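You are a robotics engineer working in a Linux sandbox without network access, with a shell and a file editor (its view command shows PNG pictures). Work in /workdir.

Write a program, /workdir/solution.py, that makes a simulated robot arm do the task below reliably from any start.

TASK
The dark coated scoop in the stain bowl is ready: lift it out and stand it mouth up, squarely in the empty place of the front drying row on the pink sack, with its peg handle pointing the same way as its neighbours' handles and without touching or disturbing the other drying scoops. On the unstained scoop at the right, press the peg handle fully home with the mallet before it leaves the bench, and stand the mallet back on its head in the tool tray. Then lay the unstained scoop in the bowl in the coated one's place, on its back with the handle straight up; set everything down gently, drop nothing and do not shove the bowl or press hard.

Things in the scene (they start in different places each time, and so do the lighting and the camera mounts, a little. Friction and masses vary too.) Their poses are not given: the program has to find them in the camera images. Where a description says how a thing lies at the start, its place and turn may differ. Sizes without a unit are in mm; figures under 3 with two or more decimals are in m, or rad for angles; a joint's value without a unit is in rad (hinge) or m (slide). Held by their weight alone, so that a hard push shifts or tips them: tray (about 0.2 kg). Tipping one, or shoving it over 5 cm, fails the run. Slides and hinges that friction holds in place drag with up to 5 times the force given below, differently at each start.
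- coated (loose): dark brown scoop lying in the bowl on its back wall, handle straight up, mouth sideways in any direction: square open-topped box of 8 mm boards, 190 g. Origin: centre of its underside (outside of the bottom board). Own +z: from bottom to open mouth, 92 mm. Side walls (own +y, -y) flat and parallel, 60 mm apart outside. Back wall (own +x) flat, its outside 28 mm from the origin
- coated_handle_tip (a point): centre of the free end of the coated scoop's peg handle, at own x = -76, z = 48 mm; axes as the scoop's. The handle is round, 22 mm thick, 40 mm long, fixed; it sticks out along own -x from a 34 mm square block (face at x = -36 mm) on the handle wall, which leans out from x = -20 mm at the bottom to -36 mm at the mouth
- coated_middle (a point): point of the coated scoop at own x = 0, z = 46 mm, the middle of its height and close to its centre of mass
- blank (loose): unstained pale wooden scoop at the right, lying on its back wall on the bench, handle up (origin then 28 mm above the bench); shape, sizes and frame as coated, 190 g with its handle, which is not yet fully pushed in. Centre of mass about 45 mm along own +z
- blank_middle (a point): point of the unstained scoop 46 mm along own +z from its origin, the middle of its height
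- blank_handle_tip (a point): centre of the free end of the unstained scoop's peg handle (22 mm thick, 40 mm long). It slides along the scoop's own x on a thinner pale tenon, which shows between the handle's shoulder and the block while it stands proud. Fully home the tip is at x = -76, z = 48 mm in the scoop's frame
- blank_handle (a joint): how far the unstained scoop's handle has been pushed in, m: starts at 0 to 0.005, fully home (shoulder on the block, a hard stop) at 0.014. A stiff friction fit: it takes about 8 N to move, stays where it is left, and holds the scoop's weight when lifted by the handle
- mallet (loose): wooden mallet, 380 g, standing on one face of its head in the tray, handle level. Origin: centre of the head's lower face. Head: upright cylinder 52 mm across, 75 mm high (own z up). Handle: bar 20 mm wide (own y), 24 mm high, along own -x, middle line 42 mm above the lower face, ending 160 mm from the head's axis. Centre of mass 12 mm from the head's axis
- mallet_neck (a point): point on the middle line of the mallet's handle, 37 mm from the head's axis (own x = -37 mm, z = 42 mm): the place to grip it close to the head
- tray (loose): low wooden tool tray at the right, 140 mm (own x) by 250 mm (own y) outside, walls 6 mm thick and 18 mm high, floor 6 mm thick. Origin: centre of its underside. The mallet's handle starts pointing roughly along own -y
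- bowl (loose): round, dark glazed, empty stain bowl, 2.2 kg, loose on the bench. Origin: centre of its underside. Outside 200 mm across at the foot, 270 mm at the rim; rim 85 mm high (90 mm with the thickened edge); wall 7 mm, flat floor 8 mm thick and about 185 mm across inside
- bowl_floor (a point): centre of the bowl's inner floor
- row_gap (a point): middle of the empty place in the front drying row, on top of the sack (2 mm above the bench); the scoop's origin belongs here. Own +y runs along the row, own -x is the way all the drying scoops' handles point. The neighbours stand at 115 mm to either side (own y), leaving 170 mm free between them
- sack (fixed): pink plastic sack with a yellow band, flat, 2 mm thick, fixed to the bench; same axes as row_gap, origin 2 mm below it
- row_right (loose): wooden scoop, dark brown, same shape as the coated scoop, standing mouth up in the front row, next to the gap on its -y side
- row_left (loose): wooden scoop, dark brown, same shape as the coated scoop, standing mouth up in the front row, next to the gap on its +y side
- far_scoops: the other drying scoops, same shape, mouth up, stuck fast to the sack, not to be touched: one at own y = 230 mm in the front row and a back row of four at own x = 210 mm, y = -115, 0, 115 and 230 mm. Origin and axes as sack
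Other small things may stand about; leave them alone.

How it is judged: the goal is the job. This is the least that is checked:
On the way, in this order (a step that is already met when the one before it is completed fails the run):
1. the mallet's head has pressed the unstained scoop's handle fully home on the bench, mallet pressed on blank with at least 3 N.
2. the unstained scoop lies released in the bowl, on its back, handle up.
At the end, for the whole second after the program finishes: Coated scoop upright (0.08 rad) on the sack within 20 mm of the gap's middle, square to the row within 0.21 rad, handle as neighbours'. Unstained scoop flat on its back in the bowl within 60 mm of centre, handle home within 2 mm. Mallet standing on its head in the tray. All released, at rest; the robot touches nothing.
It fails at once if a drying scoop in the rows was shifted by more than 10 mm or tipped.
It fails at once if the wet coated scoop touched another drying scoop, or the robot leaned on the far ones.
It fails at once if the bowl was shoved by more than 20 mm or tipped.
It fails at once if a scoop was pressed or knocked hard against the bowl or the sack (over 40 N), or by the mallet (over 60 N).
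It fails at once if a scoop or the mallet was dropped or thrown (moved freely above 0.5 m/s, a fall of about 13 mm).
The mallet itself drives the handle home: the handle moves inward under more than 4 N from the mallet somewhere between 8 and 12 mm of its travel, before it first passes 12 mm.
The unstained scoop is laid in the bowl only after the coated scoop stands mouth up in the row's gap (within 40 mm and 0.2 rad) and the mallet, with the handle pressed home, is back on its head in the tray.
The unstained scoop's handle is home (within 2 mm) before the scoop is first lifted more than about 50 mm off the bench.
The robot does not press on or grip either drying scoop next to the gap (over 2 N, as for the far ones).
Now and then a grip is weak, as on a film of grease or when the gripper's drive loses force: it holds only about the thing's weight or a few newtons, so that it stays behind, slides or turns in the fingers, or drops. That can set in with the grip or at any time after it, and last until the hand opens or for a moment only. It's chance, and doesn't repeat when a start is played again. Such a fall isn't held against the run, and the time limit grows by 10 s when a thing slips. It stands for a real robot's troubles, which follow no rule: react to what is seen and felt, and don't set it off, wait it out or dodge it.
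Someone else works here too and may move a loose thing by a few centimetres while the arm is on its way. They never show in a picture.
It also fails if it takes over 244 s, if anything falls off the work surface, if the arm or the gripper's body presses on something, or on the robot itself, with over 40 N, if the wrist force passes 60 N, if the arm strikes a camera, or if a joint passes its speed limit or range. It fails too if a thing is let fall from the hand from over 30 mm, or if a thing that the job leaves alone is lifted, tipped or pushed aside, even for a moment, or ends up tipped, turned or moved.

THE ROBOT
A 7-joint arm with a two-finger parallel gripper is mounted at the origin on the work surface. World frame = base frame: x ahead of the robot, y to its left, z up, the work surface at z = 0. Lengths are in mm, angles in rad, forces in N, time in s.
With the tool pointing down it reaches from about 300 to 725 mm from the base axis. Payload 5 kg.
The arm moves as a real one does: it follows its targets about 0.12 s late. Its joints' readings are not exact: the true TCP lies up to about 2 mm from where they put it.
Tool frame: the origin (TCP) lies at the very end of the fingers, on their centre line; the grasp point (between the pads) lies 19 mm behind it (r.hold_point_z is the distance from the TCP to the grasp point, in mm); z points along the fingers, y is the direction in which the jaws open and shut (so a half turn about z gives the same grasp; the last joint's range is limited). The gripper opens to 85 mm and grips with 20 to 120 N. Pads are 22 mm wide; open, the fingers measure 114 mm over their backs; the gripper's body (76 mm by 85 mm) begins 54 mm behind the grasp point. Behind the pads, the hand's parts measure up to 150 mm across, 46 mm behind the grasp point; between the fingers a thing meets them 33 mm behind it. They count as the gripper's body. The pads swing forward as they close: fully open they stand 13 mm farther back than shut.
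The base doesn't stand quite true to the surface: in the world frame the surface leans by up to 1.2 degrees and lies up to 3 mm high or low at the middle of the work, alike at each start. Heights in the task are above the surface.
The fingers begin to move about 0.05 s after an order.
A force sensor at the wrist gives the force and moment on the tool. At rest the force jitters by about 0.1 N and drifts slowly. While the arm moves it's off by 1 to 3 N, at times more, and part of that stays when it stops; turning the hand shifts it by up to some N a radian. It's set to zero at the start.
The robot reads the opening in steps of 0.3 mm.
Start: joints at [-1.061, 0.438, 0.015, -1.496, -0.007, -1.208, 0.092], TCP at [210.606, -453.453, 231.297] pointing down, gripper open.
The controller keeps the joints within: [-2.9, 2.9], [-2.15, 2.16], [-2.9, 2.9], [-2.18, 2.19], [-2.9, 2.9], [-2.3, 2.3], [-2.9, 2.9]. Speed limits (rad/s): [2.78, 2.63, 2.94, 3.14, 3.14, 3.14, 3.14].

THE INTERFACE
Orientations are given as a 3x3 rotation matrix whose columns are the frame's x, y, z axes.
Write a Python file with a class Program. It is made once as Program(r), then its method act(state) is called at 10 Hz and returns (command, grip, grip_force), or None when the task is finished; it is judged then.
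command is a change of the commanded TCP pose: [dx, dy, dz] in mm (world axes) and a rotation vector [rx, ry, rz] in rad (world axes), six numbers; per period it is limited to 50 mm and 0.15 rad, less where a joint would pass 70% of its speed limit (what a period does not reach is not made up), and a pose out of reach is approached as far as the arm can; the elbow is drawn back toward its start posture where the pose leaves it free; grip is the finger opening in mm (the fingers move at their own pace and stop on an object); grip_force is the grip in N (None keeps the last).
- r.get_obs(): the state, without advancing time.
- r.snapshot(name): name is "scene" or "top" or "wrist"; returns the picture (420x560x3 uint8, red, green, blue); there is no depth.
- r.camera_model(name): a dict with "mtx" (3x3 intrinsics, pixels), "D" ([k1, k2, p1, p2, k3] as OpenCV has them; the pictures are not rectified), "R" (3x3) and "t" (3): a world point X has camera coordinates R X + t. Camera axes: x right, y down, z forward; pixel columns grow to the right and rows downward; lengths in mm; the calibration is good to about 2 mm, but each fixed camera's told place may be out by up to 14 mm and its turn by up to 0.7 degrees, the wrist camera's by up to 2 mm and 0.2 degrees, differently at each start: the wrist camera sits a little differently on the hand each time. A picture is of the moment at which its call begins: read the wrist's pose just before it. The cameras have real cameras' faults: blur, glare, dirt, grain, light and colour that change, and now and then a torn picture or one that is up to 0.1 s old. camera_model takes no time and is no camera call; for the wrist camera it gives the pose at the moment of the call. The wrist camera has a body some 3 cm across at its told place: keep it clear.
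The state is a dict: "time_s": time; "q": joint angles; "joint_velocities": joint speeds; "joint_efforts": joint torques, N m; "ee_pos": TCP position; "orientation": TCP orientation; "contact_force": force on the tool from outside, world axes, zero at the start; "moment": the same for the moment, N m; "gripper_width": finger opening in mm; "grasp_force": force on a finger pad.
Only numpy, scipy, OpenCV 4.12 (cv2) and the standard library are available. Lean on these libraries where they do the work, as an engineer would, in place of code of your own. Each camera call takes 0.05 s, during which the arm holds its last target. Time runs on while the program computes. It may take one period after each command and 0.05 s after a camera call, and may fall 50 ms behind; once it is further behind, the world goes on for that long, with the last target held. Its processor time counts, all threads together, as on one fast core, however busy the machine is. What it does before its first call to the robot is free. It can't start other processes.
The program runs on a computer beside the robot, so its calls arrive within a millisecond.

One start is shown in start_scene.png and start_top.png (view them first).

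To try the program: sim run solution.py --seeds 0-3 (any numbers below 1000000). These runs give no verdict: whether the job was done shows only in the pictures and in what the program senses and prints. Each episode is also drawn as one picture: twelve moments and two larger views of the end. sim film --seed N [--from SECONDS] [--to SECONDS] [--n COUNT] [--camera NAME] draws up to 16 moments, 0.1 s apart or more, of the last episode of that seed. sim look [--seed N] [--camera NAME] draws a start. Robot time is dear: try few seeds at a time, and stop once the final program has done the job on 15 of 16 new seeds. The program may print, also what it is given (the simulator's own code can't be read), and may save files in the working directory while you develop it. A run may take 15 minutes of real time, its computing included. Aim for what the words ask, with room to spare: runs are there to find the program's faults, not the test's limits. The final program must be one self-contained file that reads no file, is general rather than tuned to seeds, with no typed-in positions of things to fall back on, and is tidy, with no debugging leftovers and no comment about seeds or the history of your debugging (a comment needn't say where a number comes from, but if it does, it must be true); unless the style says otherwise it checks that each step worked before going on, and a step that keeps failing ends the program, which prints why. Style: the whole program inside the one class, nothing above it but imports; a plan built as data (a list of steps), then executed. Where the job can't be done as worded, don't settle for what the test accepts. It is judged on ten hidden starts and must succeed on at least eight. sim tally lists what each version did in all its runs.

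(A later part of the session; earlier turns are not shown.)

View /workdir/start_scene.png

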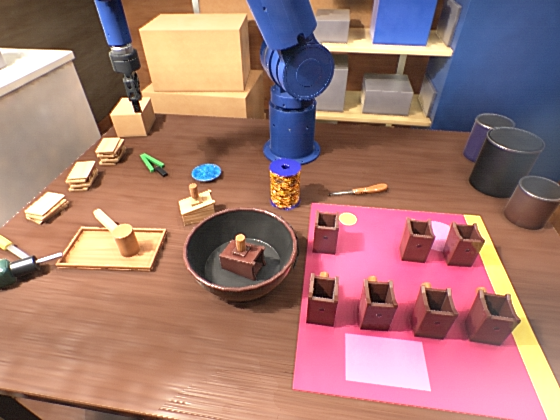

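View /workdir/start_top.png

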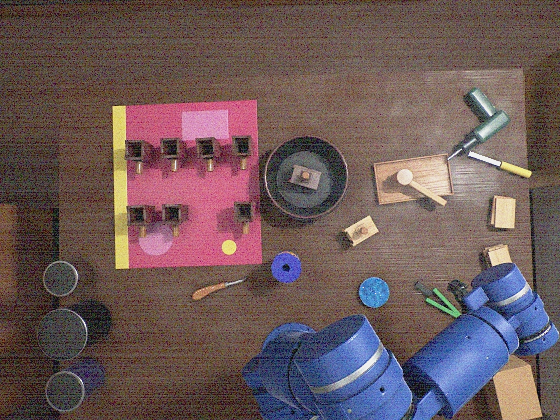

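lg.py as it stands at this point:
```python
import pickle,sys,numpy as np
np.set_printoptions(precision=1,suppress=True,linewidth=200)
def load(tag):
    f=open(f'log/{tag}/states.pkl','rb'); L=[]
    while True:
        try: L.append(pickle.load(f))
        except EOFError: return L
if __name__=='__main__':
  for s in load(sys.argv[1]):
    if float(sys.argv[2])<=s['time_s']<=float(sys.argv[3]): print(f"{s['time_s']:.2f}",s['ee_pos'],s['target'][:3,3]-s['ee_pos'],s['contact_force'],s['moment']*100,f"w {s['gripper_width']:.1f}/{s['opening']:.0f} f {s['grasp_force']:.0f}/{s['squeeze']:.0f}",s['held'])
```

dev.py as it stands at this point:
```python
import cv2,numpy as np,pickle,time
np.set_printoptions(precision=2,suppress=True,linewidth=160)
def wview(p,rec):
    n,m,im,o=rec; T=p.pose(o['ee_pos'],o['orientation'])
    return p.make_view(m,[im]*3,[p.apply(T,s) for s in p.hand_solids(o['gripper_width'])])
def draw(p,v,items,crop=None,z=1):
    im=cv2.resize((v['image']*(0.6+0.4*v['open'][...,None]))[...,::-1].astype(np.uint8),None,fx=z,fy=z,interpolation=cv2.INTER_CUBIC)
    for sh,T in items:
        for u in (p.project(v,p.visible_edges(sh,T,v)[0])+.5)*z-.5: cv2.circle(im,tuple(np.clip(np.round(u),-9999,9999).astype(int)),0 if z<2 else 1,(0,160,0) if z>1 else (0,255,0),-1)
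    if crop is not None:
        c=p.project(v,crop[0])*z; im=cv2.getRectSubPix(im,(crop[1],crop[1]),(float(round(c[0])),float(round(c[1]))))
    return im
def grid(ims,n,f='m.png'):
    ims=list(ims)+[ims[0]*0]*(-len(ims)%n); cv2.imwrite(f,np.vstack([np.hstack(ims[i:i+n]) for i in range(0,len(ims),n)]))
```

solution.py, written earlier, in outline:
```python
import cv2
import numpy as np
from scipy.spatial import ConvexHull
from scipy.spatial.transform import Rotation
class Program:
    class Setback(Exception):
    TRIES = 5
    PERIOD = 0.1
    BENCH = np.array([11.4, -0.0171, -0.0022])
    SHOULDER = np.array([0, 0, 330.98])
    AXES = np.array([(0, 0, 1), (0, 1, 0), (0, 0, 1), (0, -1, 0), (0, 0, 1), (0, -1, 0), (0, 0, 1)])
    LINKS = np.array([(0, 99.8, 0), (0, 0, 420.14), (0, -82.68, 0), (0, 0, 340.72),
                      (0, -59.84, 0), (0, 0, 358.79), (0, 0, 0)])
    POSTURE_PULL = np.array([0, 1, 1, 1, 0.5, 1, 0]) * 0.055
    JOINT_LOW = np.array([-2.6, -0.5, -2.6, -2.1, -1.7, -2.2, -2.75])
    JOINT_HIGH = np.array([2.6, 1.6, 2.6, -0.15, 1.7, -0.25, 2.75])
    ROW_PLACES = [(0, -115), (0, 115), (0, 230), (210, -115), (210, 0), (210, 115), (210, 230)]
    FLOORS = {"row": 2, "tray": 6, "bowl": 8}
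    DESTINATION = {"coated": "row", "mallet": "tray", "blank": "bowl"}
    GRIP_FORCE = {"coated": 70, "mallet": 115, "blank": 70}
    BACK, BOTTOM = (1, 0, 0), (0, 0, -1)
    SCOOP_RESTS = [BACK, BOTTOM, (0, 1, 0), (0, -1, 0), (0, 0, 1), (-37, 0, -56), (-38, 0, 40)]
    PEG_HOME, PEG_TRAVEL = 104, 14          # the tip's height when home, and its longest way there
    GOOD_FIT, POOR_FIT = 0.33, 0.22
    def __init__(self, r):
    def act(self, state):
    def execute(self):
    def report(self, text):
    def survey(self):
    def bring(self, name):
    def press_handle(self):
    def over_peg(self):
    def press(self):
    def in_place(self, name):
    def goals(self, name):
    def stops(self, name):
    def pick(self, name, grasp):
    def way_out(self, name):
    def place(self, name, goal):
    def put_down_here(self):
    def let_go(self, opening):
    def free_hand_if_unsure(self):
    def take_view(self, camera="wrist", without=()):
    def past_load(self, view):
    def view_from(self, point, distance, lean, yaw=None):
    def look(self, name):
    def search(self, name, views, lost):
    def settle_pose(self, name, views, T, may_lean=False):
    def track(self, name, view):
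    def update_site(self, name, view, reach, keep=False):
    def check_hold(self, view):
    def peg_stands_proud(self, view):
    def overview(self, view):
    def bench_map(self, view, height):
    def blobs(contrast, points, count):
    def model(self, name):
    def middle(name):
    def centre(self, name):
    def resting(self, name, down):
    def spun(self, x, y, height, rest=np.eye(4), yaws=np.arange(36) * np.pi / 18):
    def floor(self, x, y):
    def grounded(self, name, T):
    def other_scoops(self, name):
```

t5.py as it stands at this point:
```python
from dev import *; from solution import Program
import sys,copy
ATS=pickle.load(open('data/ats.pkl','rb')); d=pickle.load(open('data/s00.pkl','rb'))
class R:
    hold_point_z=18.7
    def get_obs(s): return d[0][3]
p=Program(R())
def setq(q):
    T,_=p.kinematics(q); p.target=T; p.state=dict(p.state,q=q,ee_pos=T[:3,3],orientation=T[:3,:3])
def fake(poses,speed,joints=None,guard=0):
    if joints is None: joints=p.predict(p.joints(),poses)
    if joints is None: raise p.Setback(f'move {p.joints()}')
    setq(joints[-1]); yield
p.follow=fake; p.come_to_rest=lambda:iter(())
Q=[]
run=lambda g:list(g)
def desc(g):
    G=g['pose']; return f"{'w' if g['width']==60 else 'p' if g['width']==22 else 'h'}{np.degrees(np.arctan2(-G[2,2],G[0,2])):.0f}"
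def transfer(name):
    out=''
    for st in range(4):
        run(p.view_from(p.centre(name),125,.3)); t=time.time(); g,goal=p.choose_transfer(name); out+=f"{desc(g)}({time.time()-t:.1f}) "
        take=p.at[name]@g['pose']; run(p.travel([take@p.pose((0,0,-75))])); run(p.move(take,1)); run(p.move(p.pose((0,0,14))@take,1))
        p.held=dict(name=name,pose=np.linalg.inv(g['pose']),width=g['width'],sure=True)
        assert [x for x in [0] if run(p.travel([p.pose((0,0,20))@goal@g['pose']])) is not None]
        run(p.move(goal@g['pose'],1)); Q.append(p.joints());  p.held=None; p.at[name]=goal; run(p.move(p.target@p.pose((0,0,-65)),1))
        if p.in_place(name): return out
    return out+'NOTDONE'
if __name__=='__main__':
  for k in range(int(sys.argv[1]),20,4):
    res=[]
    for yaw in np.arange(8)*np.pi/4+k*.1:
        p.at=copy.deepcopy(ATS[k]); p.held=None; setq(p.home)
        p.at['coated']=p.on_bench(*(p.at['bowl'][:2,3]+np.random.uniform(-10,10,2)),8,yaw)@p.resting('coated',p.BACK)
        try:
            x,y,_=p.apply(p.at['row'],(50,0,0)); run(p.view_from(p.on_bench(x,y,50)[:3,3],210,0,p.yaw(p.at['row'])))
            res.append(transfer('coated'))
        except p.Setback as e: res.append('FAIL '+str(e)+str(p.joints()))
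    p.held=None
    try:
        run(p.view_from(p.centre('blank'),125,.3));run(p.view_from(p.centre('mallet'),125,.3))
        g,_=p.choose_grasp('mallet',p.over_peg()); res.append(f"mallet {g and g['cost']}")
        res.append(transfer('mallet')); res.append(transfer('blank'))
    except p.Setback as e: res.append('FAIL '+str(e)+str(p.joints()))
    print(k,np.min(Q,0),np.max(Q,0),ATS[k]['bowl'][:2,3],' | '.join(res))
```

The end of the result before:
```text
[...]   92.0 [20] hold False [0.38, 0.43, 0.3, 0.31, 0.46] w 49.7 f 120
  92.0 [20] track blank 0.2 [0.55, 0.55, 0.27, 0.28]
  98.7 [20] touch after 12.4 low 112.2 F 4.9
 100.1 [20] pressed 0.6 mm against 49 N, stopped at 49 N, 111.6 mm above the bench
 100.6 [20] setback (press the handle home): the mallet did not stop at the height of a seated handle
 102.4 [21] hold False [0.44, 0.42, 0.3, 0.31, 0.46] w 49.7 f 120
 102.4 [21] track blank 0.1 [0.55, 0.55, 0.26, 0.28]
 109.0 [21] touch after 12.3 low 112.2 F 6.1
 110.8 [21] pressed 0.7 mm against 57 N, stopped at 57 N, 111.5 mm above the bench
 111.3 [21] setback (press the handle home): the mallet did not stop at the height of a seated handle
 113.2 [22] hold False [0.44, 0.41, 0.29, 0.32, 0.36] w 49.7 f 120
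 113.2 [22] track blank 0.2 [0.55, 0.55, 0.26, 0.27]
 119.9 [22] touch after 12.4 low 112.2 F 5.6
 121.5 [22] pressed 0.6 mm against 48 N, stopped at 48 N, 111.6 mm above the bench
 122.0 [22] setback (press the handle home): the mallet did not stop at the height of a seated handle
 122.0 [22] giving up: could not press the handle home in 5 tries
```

```bash
cd /workdir; python3 lg.py 0 64.5 66.8; python3 lg.py 0 71.5 79 | awk 'NR<16||NR%4==0||NR>62'; python3 lg.py 0 22.5 24.5
cat > show.py <<'E'
from dev import *; from solution import Program
import sys
class R:
    hold_point_z=18.7
    def get_obs(s): return pickle.load(open('data/s00.pkl','rb'))[0][3]
p=Program(R())
def ld(tag,i):
    d=pickle.load(open(f'log/{tag}/v{i:03d}.pkl','rb')); p.state=d['state']; p.at=d['at']; p.held=d['held']; p.pressed=d['pressed']
    v=p.make_view(d['camera'],d['frames'],d['screens']); v['tool']=p.tool(); return v
if __name__=='__main__':
    ims=[]
    for a in sys.argv[1:]:
        if ':' in a: tag,a=a.split(':')
        v=ld(tag,int(a)); it=[(p.model(n),p.at[n]) for n in ('coated','mallet','blank') if n in p.at and v['P'][2]@p.at[n][:,3]>20]
        im=draw(p,v,it); cv2.putText(im,f"{tag}:{a} t={p.state['time_s']:.1f}",(5,20),0,.6,(255,255,0),2); ims.append(im)
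    grid(ims,3 if len(ims)<10 else 4)
E
python3 show.py 0:5 6 10 11 15 16 17 18 19
```

View /workdir/m.png

```text
64.58 [ 556.3 -371.9   43.7] [-0.1  0.3 -2.7] [-1.  -1.7 -0.1] [-6.6  3.   2. ] w 85.0/85 f 0/20 None
64.68 [ 556.  -371.8   41.6] [ 0.1  0.2 -0.6] [-1.2 -2.  -0.1] [-7.2  3.3  1.5] w 85.0/85 f 0/20 None
64.78 [ 555.9 -371.7   41.1] [ 0.2  0.1 -0.1] [-1.2 -2.   0. ] [-6.8  2.9  2.8] w 85.0/85 f 0/20 None
64.88 [ 555.8 -371.6   41.1] [ 0.3  0.  -0.1] [-1.2 -2.1 -0.1] [-6.   3.2  2.6] w 85.0/85 f 0/20 None
64.98 [ 555.7 -371.5   41.1] [ 0.5 -0.1 -0.1] [-1.3 -2.1  0. ] [-8.2  2.4  3. ] w 85.0/85 f 0/20 None
65.08 [ 555.5 -371.4   41.1] [ 0.6 -0.2 -0.1] [-1.3 -2.1  0. ] [-7.5  2.9  2.9] w 85.0/85 f 0/20 None
65.18 [ 555.4 -371.3   41.2] [ 0.8 -0.3 -0.2] [-1.3 -2.2  0.1] [-6.5  2.4  3.4] w 85.0/85 f 0/20 None
65.28 [ 555.3 -371.2   41.2] [ 0.9 -0.4 -0.2] [-1.2 -2.3 -0. ] [-7.6  1.9  1.3] w 85.0/85 f 0/20 None
65.38 [ 555.  -371.    40.8] [ 1.1 -0.6  0.2] [-1.1 -1.9  0.2] [-6.3  2.6  2.1] w 85.0/85 f 0/20 None
65.48 [ 555.  -371.    40.4] [ 1.2 -0.6  0.7] [-1.2 -2.3  0.1] [-6.3  2.8  1.1] w 79.4/0 f 0/20 None
65.58 [ 555.7 -371.5   40.7] [ 0.5 -0.1  0.3] [-1.4 -2.4  0.3] [-7.6  2.8  2.1] w 65.9/0 f 0/20 None
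65.68 [ 556.1 -371.8   41.1] [ 0.1  0.2 -0.1] [ 4.5 -1.5 15.5] [ 21.8 -37.6   0.3] w 51.6/0 f 22/20 None
65.78 [ 556.1 -371.8   41.3] [ 0.   0.2 -0.2] [-1.1 -2.5 -2.6] [-10.6  -0.6   3. ] w 51.6/0 f 21/20 None
65.88 [ 556.1 -371.7   41.3] [0.1 0.1 1.8] [-1.3 -2.5 -2.8] [-11.5   0.5   2.5] w 51.6/0 f 21/20 mallet
65.98 [ 556.8 -371.8   41.7] [-0.6  0.2  3.3] [-1.2 -1.8 -3.9] [-3.1  1.4  1.6] w 51.6/0 f 22/20 mallet
66.08 [ 557.7 -372.2   42.4] [-1.5  0.6  4.3] [-1.3 -2.6 -3.7] [-5.5  2.2  2.8] w 50.2/0 f 119/115 mallet
66.18 [ 556.2 -371.4   42.8] [-0.1 -0.2  7.2] [-1.8 -2.4 -3.8] [-5.5  4.1  1.7] w 50.2/0 f 119/115 mallet
66.28 [ 555.3 -371.    45. ] [ 0.9 -0.6  8.3] [-2.2 -2.2 -4.1] [-3.8  3.6  2.2] w 50.2/0 f 119/115 mallet
66.38 [ 555.9 -371.5   50.2] [ 0.3 -0.1  4.8] [-1.8 -1.8 -4.2] [-5.2  2.7  3. ] w 50.2/0 f 119/115 mallet
66.48 [ 556.8 -372.1   54.6] [-0.6  0.5  0.4] [-1.  -1.7 -3.6] [-6.   0.8  2.7] w 50.2/0 f 119/115 mallet
66.58 [ 556.8 -372.3   56. ] [-0.7  0.7 -1. ] [-1.3 -2.2 -3.7] [-4.7  2.7  1.9] w 50.2/0 f 119/115 mallet
71.54 [ 548.7 -194.5  160.4] [-1.6  0.7 -1.6] [-1.3 -2.3 -3.3] [-5.4 -0.9  3.4] w 49.7/0 f 119/115 mallet
71.64 [ 548.  -194.3  159.8] [-0.9  0.5 -1. ] [-1.7 -2.  -3.5] [-4.4  2.6  2.4] w 49.7/0 f 119/115 mallet
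71.74 [ 547.4 -194.1  159.3] [-0.3  0.3 -0.5] [-1.6 -2.2 -3.7] [-4.5  1.8  2.9] w 49.7/0 f 119/115 mallet
71.84 [ 547.4 -194.1  159.2] [-0.3  0.3 -0.7] [-1.4 -2.2 -3.9] [-5.1  3.1  3. ] w 49.7/0 f 119/115 mallet
71.94 [ 547.4 -194.1  159. ] [-0.3  0.2 -0.8] [-1.4 -2.1 -3.8] [-4.6  2.4  2.6] w 49.7/0 f 119/115 mallet
72.04 [ 547.3 -194.   158.8] [-0.2  0.2 -0.9] [-1.5 -2.4 -3.5] [-5.4  1.7  2.2] w 49.7/0 f 119/115 mallet
72.14 [ 547.3 -194.1  158.6] [-0.2  0.3 -1.1] [-1.3 -1.9 -3.9] [-3.6  0.2  1.9] w 49.7/0 f 119/115 mallet
72.24 [ 547.3 -194.4  158.5] [-0.2  0.6 -1.2] [-1.4 -1.9 -3.7] [-4.5  1.7  3. ] w 49.7/0 f 119/115 mallet
72.34 [ 547.4 -194.4  158.4] [-0.3  0.6 -1.4] [-1.2 -2.2 -3.8] [-5.7  1.1  2.7] w 49.7/0 f 119/115 mallet
72.44 [ 547.4 -194.3  158.2] [-0.3  0.5 -1.6] [-1.4 -1.9 -3.9] [-4.6  2.2  2.5] w 49.7/0 f 119/115 mallet
72.54 [ 547.5 -194.4  157.8] [-0.4  0.6 -1.4] [-1.2 -1.3  8.4] [ 3.  10.8  2.1] w 49.7/0 f 120/115 mallet
72.64 [ 547.5 -194.4  157.5] [-0.4  0.6 -0.9] [-1.6 -1.5  8.3] [ 2.5 16.3  1.8] w 49.7/0 f 120/115 mallet
72.74 [ 547.5 -194.3  157.5] [-0.4  0.5 -0.6] [-1.4 -1.7  7.9] [ 2.6 15.5  1.9] w 49.7/0 f 120/115 mallet
72.84 [ 547.5 -194.4  157.5] [-0.4  0.5 -0.4] [-1.5 -1.7  8. ] [ 1.2 14.3  3.5] w 49.7/0 f 120/115 mallet
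72.94 [ 547.5 -194.4  157.5] [-0.4  0.6 -0.7] [-1.5 -1.6  8. ] [ 2.3 15.3  1.6] w 49.7/0 f 120/115 mallet
73.04 [ 547.5 -194.4  157.5] [-0.4  0.6 -0.9] [-1.4 -1.6  7.9] [ 1.9 13.6  2.5] w 49.7/0 f 120/115 mallet
73.44 [ 548.  -194.5  157.4] [-0.9  0.7 -2.1] [-2.1 -3.   8.2] [-20.1  26.4   3.1] w 49.7/0 f 120/115 mallet
73.84 [ 548.  -194.4  155.7] [-0.9  0.6 -1.5] [-1.3 -3.3  8.3] [-44.   10.2   5.8] w 49.7/0 f 120/115 mallet
74.24 [ 548.  -194.3  154.5] [-0.9  0.5 -1.6] [-1.9 -4.   8.2] [-54.8  17.5   4.9] w 49.7/0 f 120/115 mallet
74.64 [ 548.  -194.3  153.3] [-0.9  0.5 -1.6] [-1.8 -4.5  8.5] [-67.5  22.3   5.9] w 49.7/0 f 120/115 mallet
75.04 [ 548.  -194.2  152.1] [-0.9  0.4 -1.5] [-2.6 -5.   8.1] [-78.2  28.    5.4] w 49.7/0 f 120/115 mallet
75.44 [ 548.  -194.3  150.9] [-0.9  0.5 -1.6] [-2.2 -3.7  8.1] [-53.7  28.4   4.5] w 49.7/0 f 120/115 mallet
75.84 [ 548.  -194.3  149.8] [-0.9  0.5 -1.3] [-2.4 -4.3  8.3] [-65.5  30.9   3.9] w 49.7/0 f 120/115 mallet
76.24 [ 548.  -194.3  149.3] [-0.9  0.5 -1.3] [-2.5 -4.4  8.1] [-70.2  35.8   4.7] w 49.7/0 f 120/115 mallet
76.64 [ 548.  -194.2  148.7] [-0.9  0.4 -1.3] [-2.9 -4.7  8.3] [-75.   36.7   5.6] w 49.7/0 f 120/115 mallet
77.04 [ 548.  -194.2  148.2] [-0.9  0.4 -1.3] [-2.8 -4.8  8.1] [-79.6  40.6   5.1] w 49.7/0 f 120/115 mallet
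77.44 [ 548.  -194.2  147.7] [-0.9  0.4 -1.3] [-2.9 -5.1  8.2] [-84.6  44.3   5.2] w 49.7/0 f 120/115 mallet
77.74 [ 548.1 -194.1  147.3] [-0.9  0.3 -1.3] [-2.8 -4.4  8.2] [-69.2  39.5   4.2] w 49.7/0 f 120/115 mallet
77.84 [ 548.  -194.1  147.1] [-0.9  0.3 -1.3] [-2.8 -4.6  8.1] [-70.7  39.4   4. ] w 49.7/0 f 120/115 mallet
77.94 [ 548.  -194.1  147. ] [-0.9  0.3 -1.3] [-2.9 -4.7  8.2] [-71.7  40.    4.1] w 49.7/0 f 120/115 mallet
78.04 [ 548.  -194.1  146.9] [-0.9  0.3 -1.3] [-3.  -4.7  9.7] [-72.4  42.7   5.1] w 49.7/0 f 120/115 mallet
78.14 [ 548.1 -194.1  146.9] [-1.   0.3 -1.4] [-3.4 -4.3 10.9] [-68.9  54.1   5.4] w 49.7/0 f 120/115 mallet
78.24 [ 548.1 -194.1  146.8] [-1.   0.3 -1.5] [-3.9 -4.2 12. ] [-64.6  65.4   3.4] w 49.7/0 f 120/115 mallet
78.34 [ 548.1 -194.2  146.8] [-1.   0.3 -1.6] [-4.1 -4.  13.5] [-61.   73.5   5. ] w 49.7/0 f 120/115 mallet
78.44 [ 548.2 -194.1  146.8] [-1.   0.3 -1.7] [-4.6 -3.8 14.9] [-56.7  85.5   3.5] w 49.7/0 f 121/115 mallet
78.54 [ 548.2 -194.2  146.8] [-1.   0.4 -1.8] [-4.9 -3.8 16.4] [-52.6  96.    4. ] w 49.7/0 f 121/115 mallet
78.64 [ 548.2 -194.2  146.7] [-1.1  0.4 -1.9] [-5.3 -3.6 17.7] [-49.4 107.3   4.3] w 49.7/0 f 121/115 mallet
78.74 [ 548.2 -194.2  146.7] [-1.1  0.4 -2. ] [-5.7 -3.1 19.2] [-44.8 116.9   3.2] w 49.7/0 f 121/115 mallet
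78.84 [ 548.2 -194.2  146.7] [-1.1  0.4 -1. ] [-5.8 -3.4 19.6] [-43.6 119.4   3.9] w 49.7/0 f 121/115 mallet
78.94 [ 548.2 -194.2  146.7] [-1.1  0.4  1. ] [-5.8 -3.1 19.7] [-44.4 120.4   4.2] w 49.7/0 f 121/115 mallet
22.57 [565.3  12.   76. ] [-0.2  0.3 -0.9] [-1.3 -1.8 -1. ] [ 76.5 -18.1  -0.5] w 59.1/0 f 75/70 coated
22.67 [565.3  12.   75.7] [-0.2  0.3 -0.9] [-1.4 -1.9 -1.2] [ 77.6 -18.7  -1.4] w 59.1/0 f 75/70 coated
22.77 [565.3  12.   75.4] [-0.1  0.3 -0.9] [-1.4 -1.9 -1.1] [ 76.7 -18.1  -0.3] w 59.1/0 f 75/70 coated
22.87 [565.3  12.   75. ] [-0.1  0.3 -0.8] [-0.9 -1.4 -1.3] [ 77.5 -18.8  -0.3] w 59.1/0 f 75/70 coated
22.97 [565.3  12.   74.7] [-0.1  0.3 -0.8] [-1.6 -1.8 -1.3] [ 76.5 -17.9  -1.5] w 59.1/0 f 75/70 coated
23.07 [565.3  12.   74.4] [-0.1  0.3 -0.8] [-1.6 -1.9 -0.9] [ 76.9 -18.5  -0.3] w 59.1/0 f 75/70 coated
23.17 [565.3  12.   74.2] [-0.2  0.4 -0.9] [-1.6 -1.5  0.9] [ 50.8 -12.2  -5.1] w 59.1/0 f 75/70 coated
23.27 [565.4  11.9  74.2] [-0.2  0.5 -1.2] [-1.8 -1.2  3. ] [25.3 -5.4 -7.7] w 59.1/0 f 76/70 coated
23.37 [565.4  11.8  74.2] [-0.3  0.6 -1.1] [-1.9 -0.8  5.5] [ -3.7   2.6 -13. ] w 59.1/0 f 76/70 coated
23.47 [565.5  11.8  74.1] [-0.3  0.6 -1. ] [-2.4 -1.1  7. ] [-28.2  12.3 -17.8] w 59.1/0 f 76/70 coated
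23.57 [565.5  11.8  74.1] [-0.4  0.6 -0.8] [-2.3 -1.   7.4] [-35.9  14.8 -19.2] w 59.1/0 f 76/70 coated
23.67 [565.5  11.8  74. ] [-0.4  0.5 -0.6] [-1.8 -1.8  1.3] [42.  -9.4 -0.4] w 64.8/82 f 0/20 None
23.77 [565.1  11.9  73.6] [ 0.   0.5 -0.2] [-1.5 -1.7  1.2] [43.9 -9.  -1.2] w 78.6/82 f 0/20 None
23.87 [565.   12.   73.4] [ 0.1  0.4 -0.1] [-1.4 -1.8  1. ] [ 44.8 -10.8  -0.4] w 81.8/82 f 0/20 None
23.97 [565.   11.9  73.4] [ 0.1  0.4 -0.1] [-1.3 -1.9  0.9] [44.1 -9.4 -1.2] w 81.8/82 f 0/20 None
24.07 [565.   12.1  73.3] [0.7 2.3 1.8] [-1.6 -1.7  0.6] [ 43.9 -10.9  -0.7] w 81.8/82 f 0/20 None
24.17 [565.1  13.   72.8] [1.6 5.4 5.7] [-1.2 -1.8  0.1] [ 49.6 -11.8   1.1] w 81.8/82 f 0/20 None
24.27 [566.   15.2  77.2] [2.4 9.2 6.5] [-0.7 -2.2  1. ] [44.2 -9.7 -1.3] w 81.8/82 f 0/20 None
24.37 [568.9  20.5  83.9] [ 1.6 12.   6.7] [-2.2 -2.2  1.1] [41.4 -9.9  2.1] w 81.8/82 f 0/20 None
24.47 [571.5  28.9  90.9] [ 1.2 11.7  6.6] [-2.3 -2.9  1.5] [43.6 -9.5 -1.7] w 81.8/82 f 0/20 None
```

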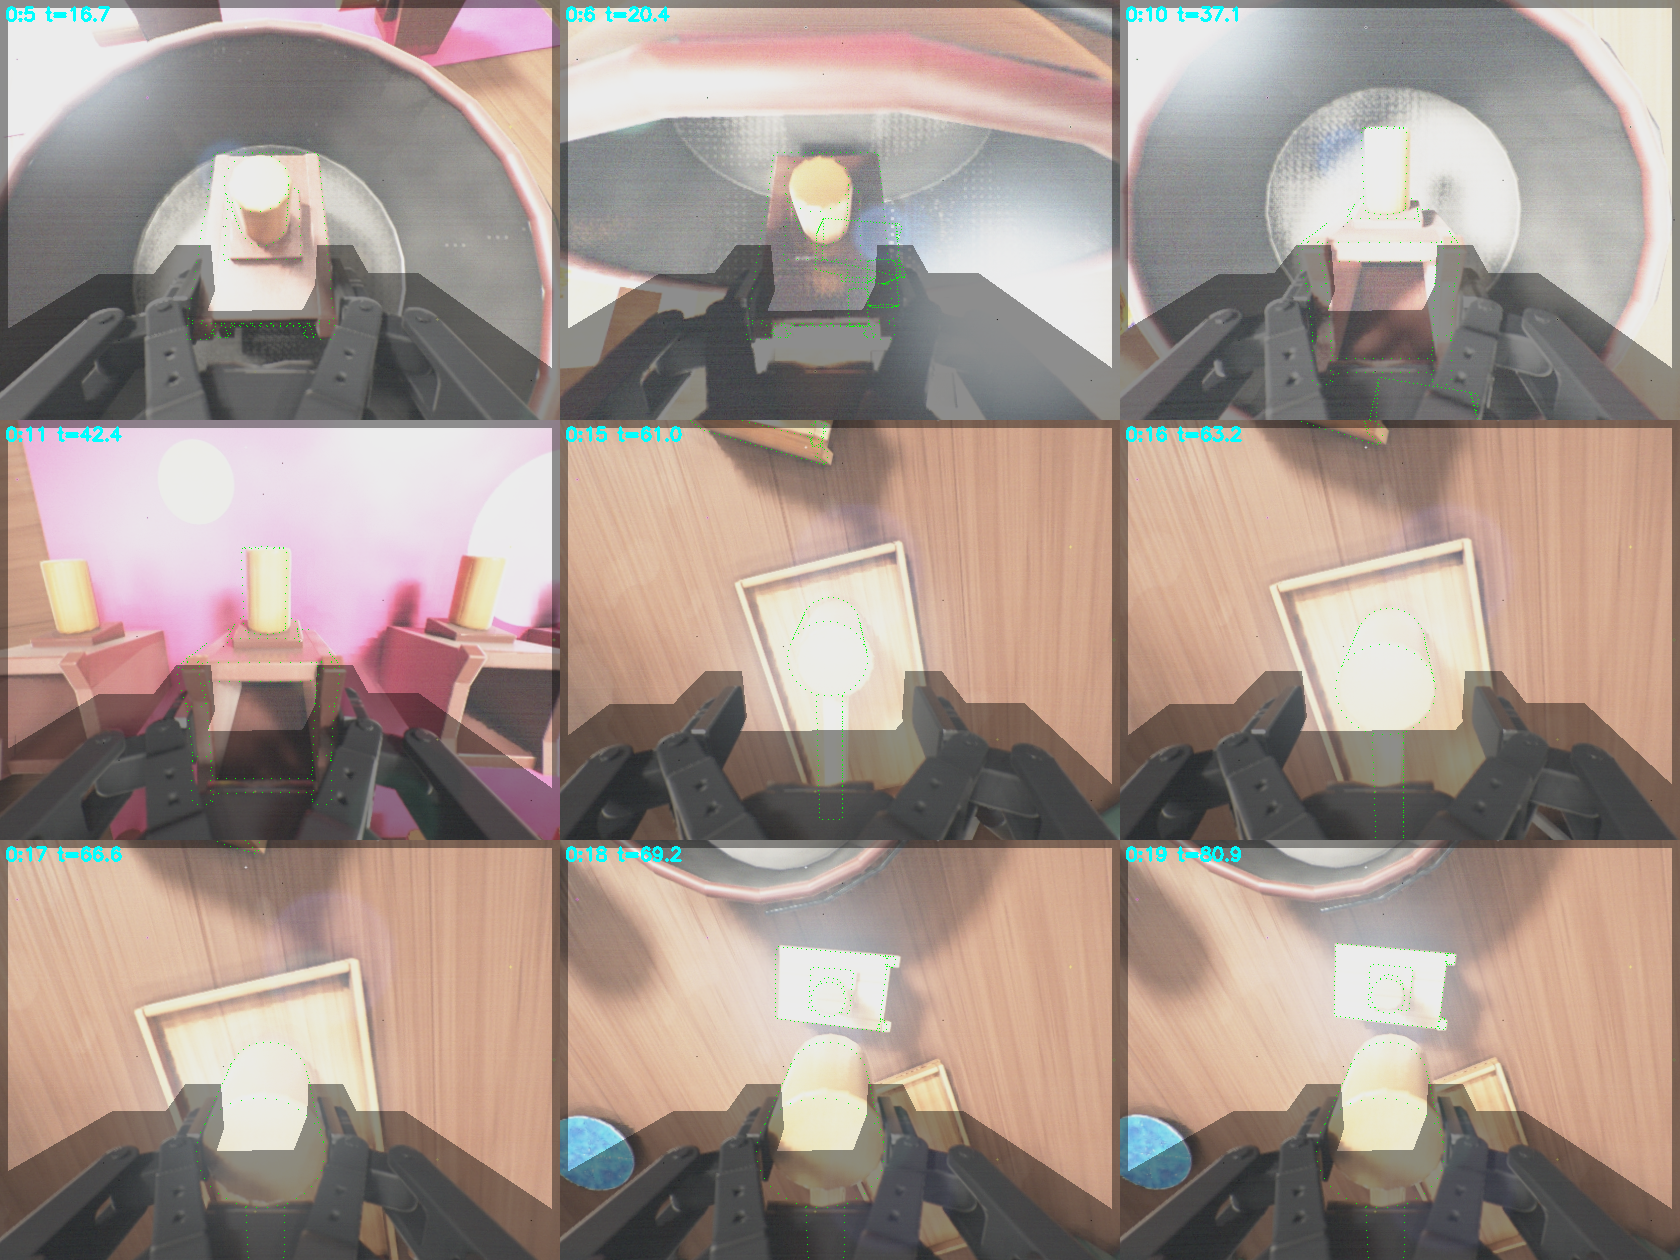

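```bash
cd /workdir; cat > t6.py <<'E'
from show import *
ims=[]
for i in (17,18,19,22):
    d=pickle.load(open(f'log/0/v{i:03d}.pkl','rb')); ld(0,i); v=p.make_view(d['camera'],d['frames']); tool=p.tool(); T0=tool@p.held['pose']; sh=p.shapes['mallet']
    fr=np.kron(np.eye(2),tool[:3,:3])[:,[0,1,2,4]]
    st=[tool@p.pose((0,0,-19))@p.pose(R=p.turn(0,a,0))@p.pose((0,0,19))@p.held['pose'] for a in np.arange(-.4,.4,.05)]
    c=[p.refine(sh,[v],T,fr) for T in [T0]+p.sweep(sh,[v],st,14,2,5,tool[:3,[0,2]])]
    for T in c: D=np.linalg.inv(T0)@T; print(i,round(p.quality(sh,[v],T),2),p.apply(D,(0,0,51))-(0,0,51),cv2.Rodrigues(D[:3,:3])[0].ravel())
    ims.append(draw(p,v,[(sh,T0)],(p.apply(T0,(0,0,51)),700),3))
grid(ims,2)
for k in range(8):
    pass
for k in (0,2,11):
    n,m,im,o=pickle.load(open(f'data/w{k}.pkl','rb'))[1][0]; T=np.array(o['orientation']); R_=np.array(m['R']); print(T.T@(-R_.T@m['t']-o['ee_pos']),(T.T@R_.T)[:,2],m['mtx'].ravel())
E
python3 t6.py
```

View /workdir/m.png

```text
17 0.31 [ 1.5  -1.67  0.32] [-0.    0.02  0.  ]
17 0.27 [ 1.46 -1.62  4.46] [-0. -0. -0.]
17 0.21 [ 6.79 -0.05  6.09] [-0.    0.12 -0.  ]
17 0.31 [ 0.67 -1.67 -2.73] [ 0.    0.01 -0.  ]
17 0.19 [7.24 0.1  9.63] [-0.    0.07  0.  ]
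17 0.2 [7.31 0.02 6.45] [0.   0.07 0.  ]
18 0.36 [ 1.37 -1.71 -0.29] [-0.   -0.07 -0.  ]
18 0.45 [ 0.8  -1.45 -9.42] [-0.   -0.05  0.  ]
18 0.39 [ 2.28 -1.59 -7.13] [-0.   -0.02  0.  ]
18 0.29 [ 5.19 -1.07  3.96] [-0.   -0.01 -0.  ]
18 0.29 [ 6.48 -0.51  5.68] [-0.  0.  0.]
18 0.37 [  2.04  -1.46 -13.55] [ 0.  0. -0.]
19 0.36 [ 1.28 -1.65 -0.4 ] [ 0.   -0.07 -0.  ]
19 0.45 [ 0.86 -1.46 -9.11] [-0.   -0.05 -0.  ]
19 0.37 [ 2.51 -1.56 -6.92] [-0.   -0.02  0.  ]
19 0.28 [ 5.35 -0.85  4.18] [-0. -0. -0.]
19 0.28 [ 6.53 -0.45  5.71] [-0.  0. -0.]
19 0.35 [ 0.07 -1.57  0.42] [-0.  -0.1 -0. ]
22 0.36 [ 1.43 -1.74 -0.27] [-0.   -0.07  0.  ]
22 0.45 [ 0.98 -1.47 -8.8 ] [ 0.   -0.04  0.  ]
22 0.44 [ 1.72 -1.58 -7.43] [-0.   -0.03 -0.  ]
22 0.28 [ 6.38 -0.56  5.58] [0. 0. 0.]
22 0.33 [-0.37 -1.6   1.57] [-0.   -0.12 -0.  ]
22 0.36 [  2.07  -1.4  -13.8 ] [-0.  0. -0.]
[  76.46    8.24 -142.79] [-0.3   0.    0.95] [292.02   0.   279.5    0.   296.16 209.5    0.     0.     1.  ]
[  76.45    8.24 -142.75] [-0.3   0.    0.95] [292.02   0.   279.5    0.   296.16 209.5    0.     0.     1.  ]
[  76.43    8.26 -142.74] [-0.3   0.    0.95] [292.02   0.   279.5    0.   296.16 209.5    0.     0.     1.  ]
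```

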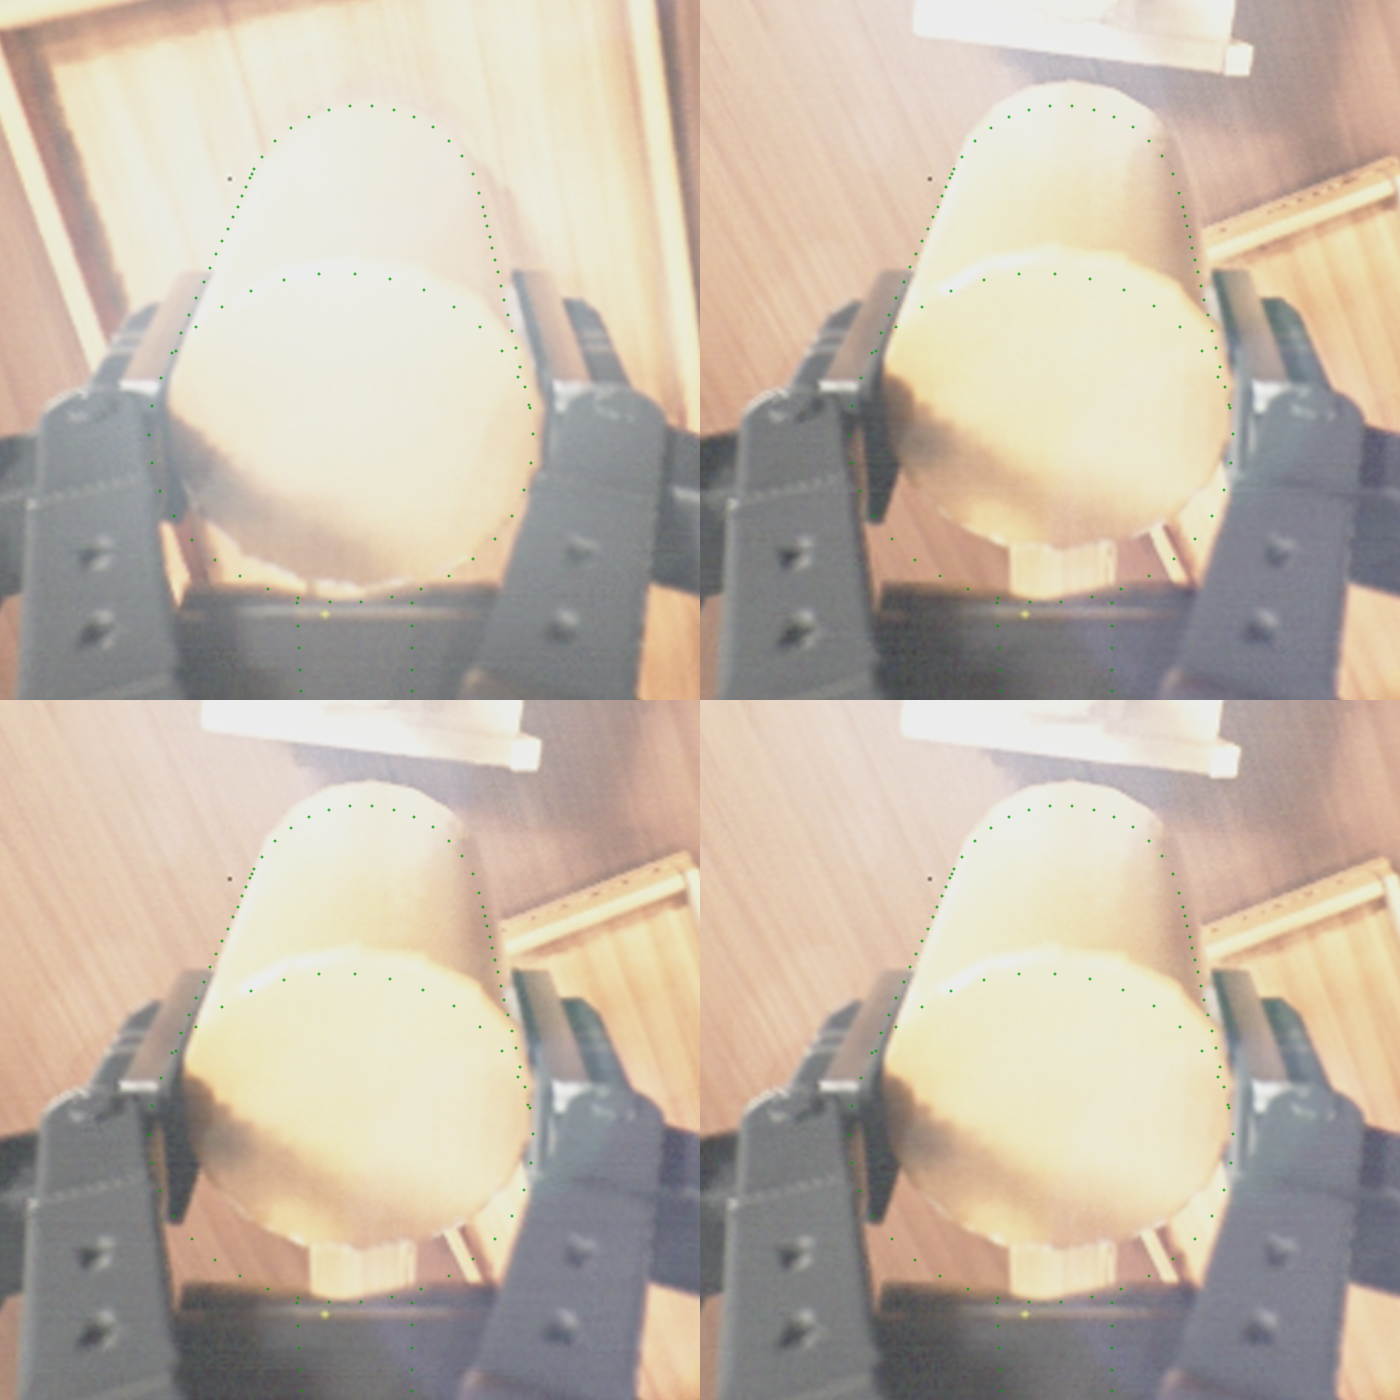

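```bash
cd /workdir; python3 lg.py 0 66.5 69.3; sim tally | tail -5
```

```text
66.58 [ 556.8 -372.3   56. ] [-0.7  0.7 -1. ] [-1.3 -2.2 -3.7] [-4.7  2.7  1.9] w 50.2/0 f 119/115 mallet
66.83 [ 556.3 -371.9   56. ] [-0.1  0.3  0.6] [-1.1 -1.7 -4.3] [ 0.5 -2.9  3.3] w 49.7/0 f 119/115 mallet
66.93 [ 556.  -371.7   56.2] [0.2 0.1 1.8] [-1.3 -1.9 -4.2] [-4.   1.9  1. ] w 49.7/0 f 119/115 mallet
67.03 [ 555.9 -371.6   57.2] [0.2 0.1 2.3] [-1.1 -2.5 -4. ] [-4.5  2.9  2.6] w 49.7/0 f 119/115 mallet
67.13 [ 556.1 -371.8   59.2] [0.  0.2 1.8] [-0.8 -2.2 -3.9] [-4.2  1.9  2.6] w 49.7/0 f 119/115 mallet
67.23 [ 556.5 -371.7   61.4] [-1.   3.2  2.1] [-1.5 -1.7 -3.5] [-4.7  5.2  3.4] w 49.7/0 f 119/115 mallet
67.33 [ 557.7 -370.7   65.4] [-3.6  8.2  3.1] [-1.2 -3.4 -3.7] [-14.1  -3.8   3.7] w 49.7/0 f 119/115 mallet
67.43 [ 555.1 -364.3   69.7] [-3.  10.9  6.3] [-1.9 -3.7 -4. ] [-12.4  -0.4   3.5] w 49.7/0 f 119/115 mallet
67.53 [ 550.3 -353.6   75.9] [-1.  12.5  9.7] [-1.3 -3.1 -4.6] [-11.    2.4   2.9] w 49.7/0 f 119/115 mallet
67.63 [ 548.1 -341.9   85.1] [-2.  15.   6.7] [-0.6 -2.8 -3.8] [-9.7 -1.2  2.6] w 49.7/0 f 119/115 mallet
67.73 [ 545.4 -328.5   94. ] [-2.  13.7  7.8] [-2.1 -4.1 -4.2] [-4.6  1.9  1.9] w 49.7/0 f 119/115 mallet
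67.83 [ 542.6 -315.6  103.2] [-1.9 13.   8.6] [-0.8 -1.7 -3.7] [-3.6  2.5  2.3] w 49.7/0 f 119/115 mallet
67.93 [ 540.9 -303.7  112.7] [-2.9 13.1  9. ] [-0.7 -3.5 -4.1] [-4.9  2.4  2.3] w 49.7/0 f 119/115 mallet
68.03 [ 538.9 -292.   122.1] [-3.7 13.6  9.6] [-0.9 -2.3 -3.7] [-2.6  2.5  2.9] w 49.7/0 f 119/115 mallet
68.13 [ 537.5 -280.7  131.7] [-4.8 13.6 10.6] [-1.9 -3.6 -4. ] [-4.3  4.5  2.8] w 49.7/0 f 119/115 mallet
68.23 [ 534.9 -269.3  142.4] [-4.4 11.7 12.6] [-3.6 -2.2 -4.1] [-1.4  5.4  3.2] w 49.7/0 f 119/115 mallet
68.33 [ 532.4 -259.2  154.2] [-3.7  9.9  9.1] [-3.6 -2.7 -4.3] [-3.1  4.8  2. ] w 49.7/0 f 119/115 mallet
68.43 [ 530.9 -251.   163.8] [-3.6  7.8  4.4] [-1.1 -2.4 -4. ] [-1.   1.6  2.2] w 49.7/0 f 119/115 mallet
68.53 [ 529.  -244.7  169.2] [-2.3  4.5  1.6] [-1.  -2.  -3.2] [0.1 4.8 3.1] w 49.7/0 f 119/115 mallet
68.63 [ 527.8 -241.3  171.1] [-1.1  1.1 -2.2] [-1.1 -1.8 -3.3] [-1.8  2.   2. ] w 49.7/0 f 119/115 mallet
68.73 [ 526.5 -240.3  170.3] [ 0.1  0.1 -5.2] [-1.4 -1.7 -3.9] [-6.8  1.8  2.1] w 49.7/0 f 119/115 mallet
68.83 [ 524.8 -239.6  168.9] [ 1.9 -0.6 -5.7] [-2.7 -1.4 -4.1] [-0.6 12.9  2.3] w 49.7/0 f 119/115 mallet
68.93 [ 526.  -239.9  167.7] [ 0.6 -0.3 -4.5] [-2.  -2.1 -3.5] [-3.3  3.5  3.3] w 49.7/0 f 119/115 mallet
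69.03 [ 526.5 -240.   166.4] [ 0.2 -0.2 -3.2] [-1.6 -1.9 -3.7] [-3.6  1.8  2.5] w 49.7/0 f 119/115 mallet
69.13 [ 526.6 -240.   165. ] [ 0.  -0.2 -1.8] [-1.8 -2.1 -3.7] [-5.9  2.1  2.5] w 49.7/0 f 119/115 mallet
69.23 [ 526.7 -240.   164.3] [-0.1 -0.2 -1.1] [-1.6 -2.1 -3.8] [-5.2  2.9  2.3] w 49.7/0 f 119/115 mallet
version 7, pr_0.py: 1 runs, on seeds 0; peak wrist force 12 N, highest fall 0 mm, largest shift of a thing to be left alone 0 mm
version 8, pr_13.py: 1 runs, on seeds 13; peak wrist force 20 N, highest fall 0 mm, largest shift of a thing to be left alone 0 mm
version 9, dbg_0.py: 1 runs, on seeds 0; peak wrist force 47 N, highest fall 0 mm, largest shift of a thing to be left alone 0 mm
version 10, dbg_0.py: 1 runs, on seeds 0; peak wrist force 56 N, highest fall 0 mm, largest shift of a thing to be left alone 0 mm
The program as it stands hasn't run.
```

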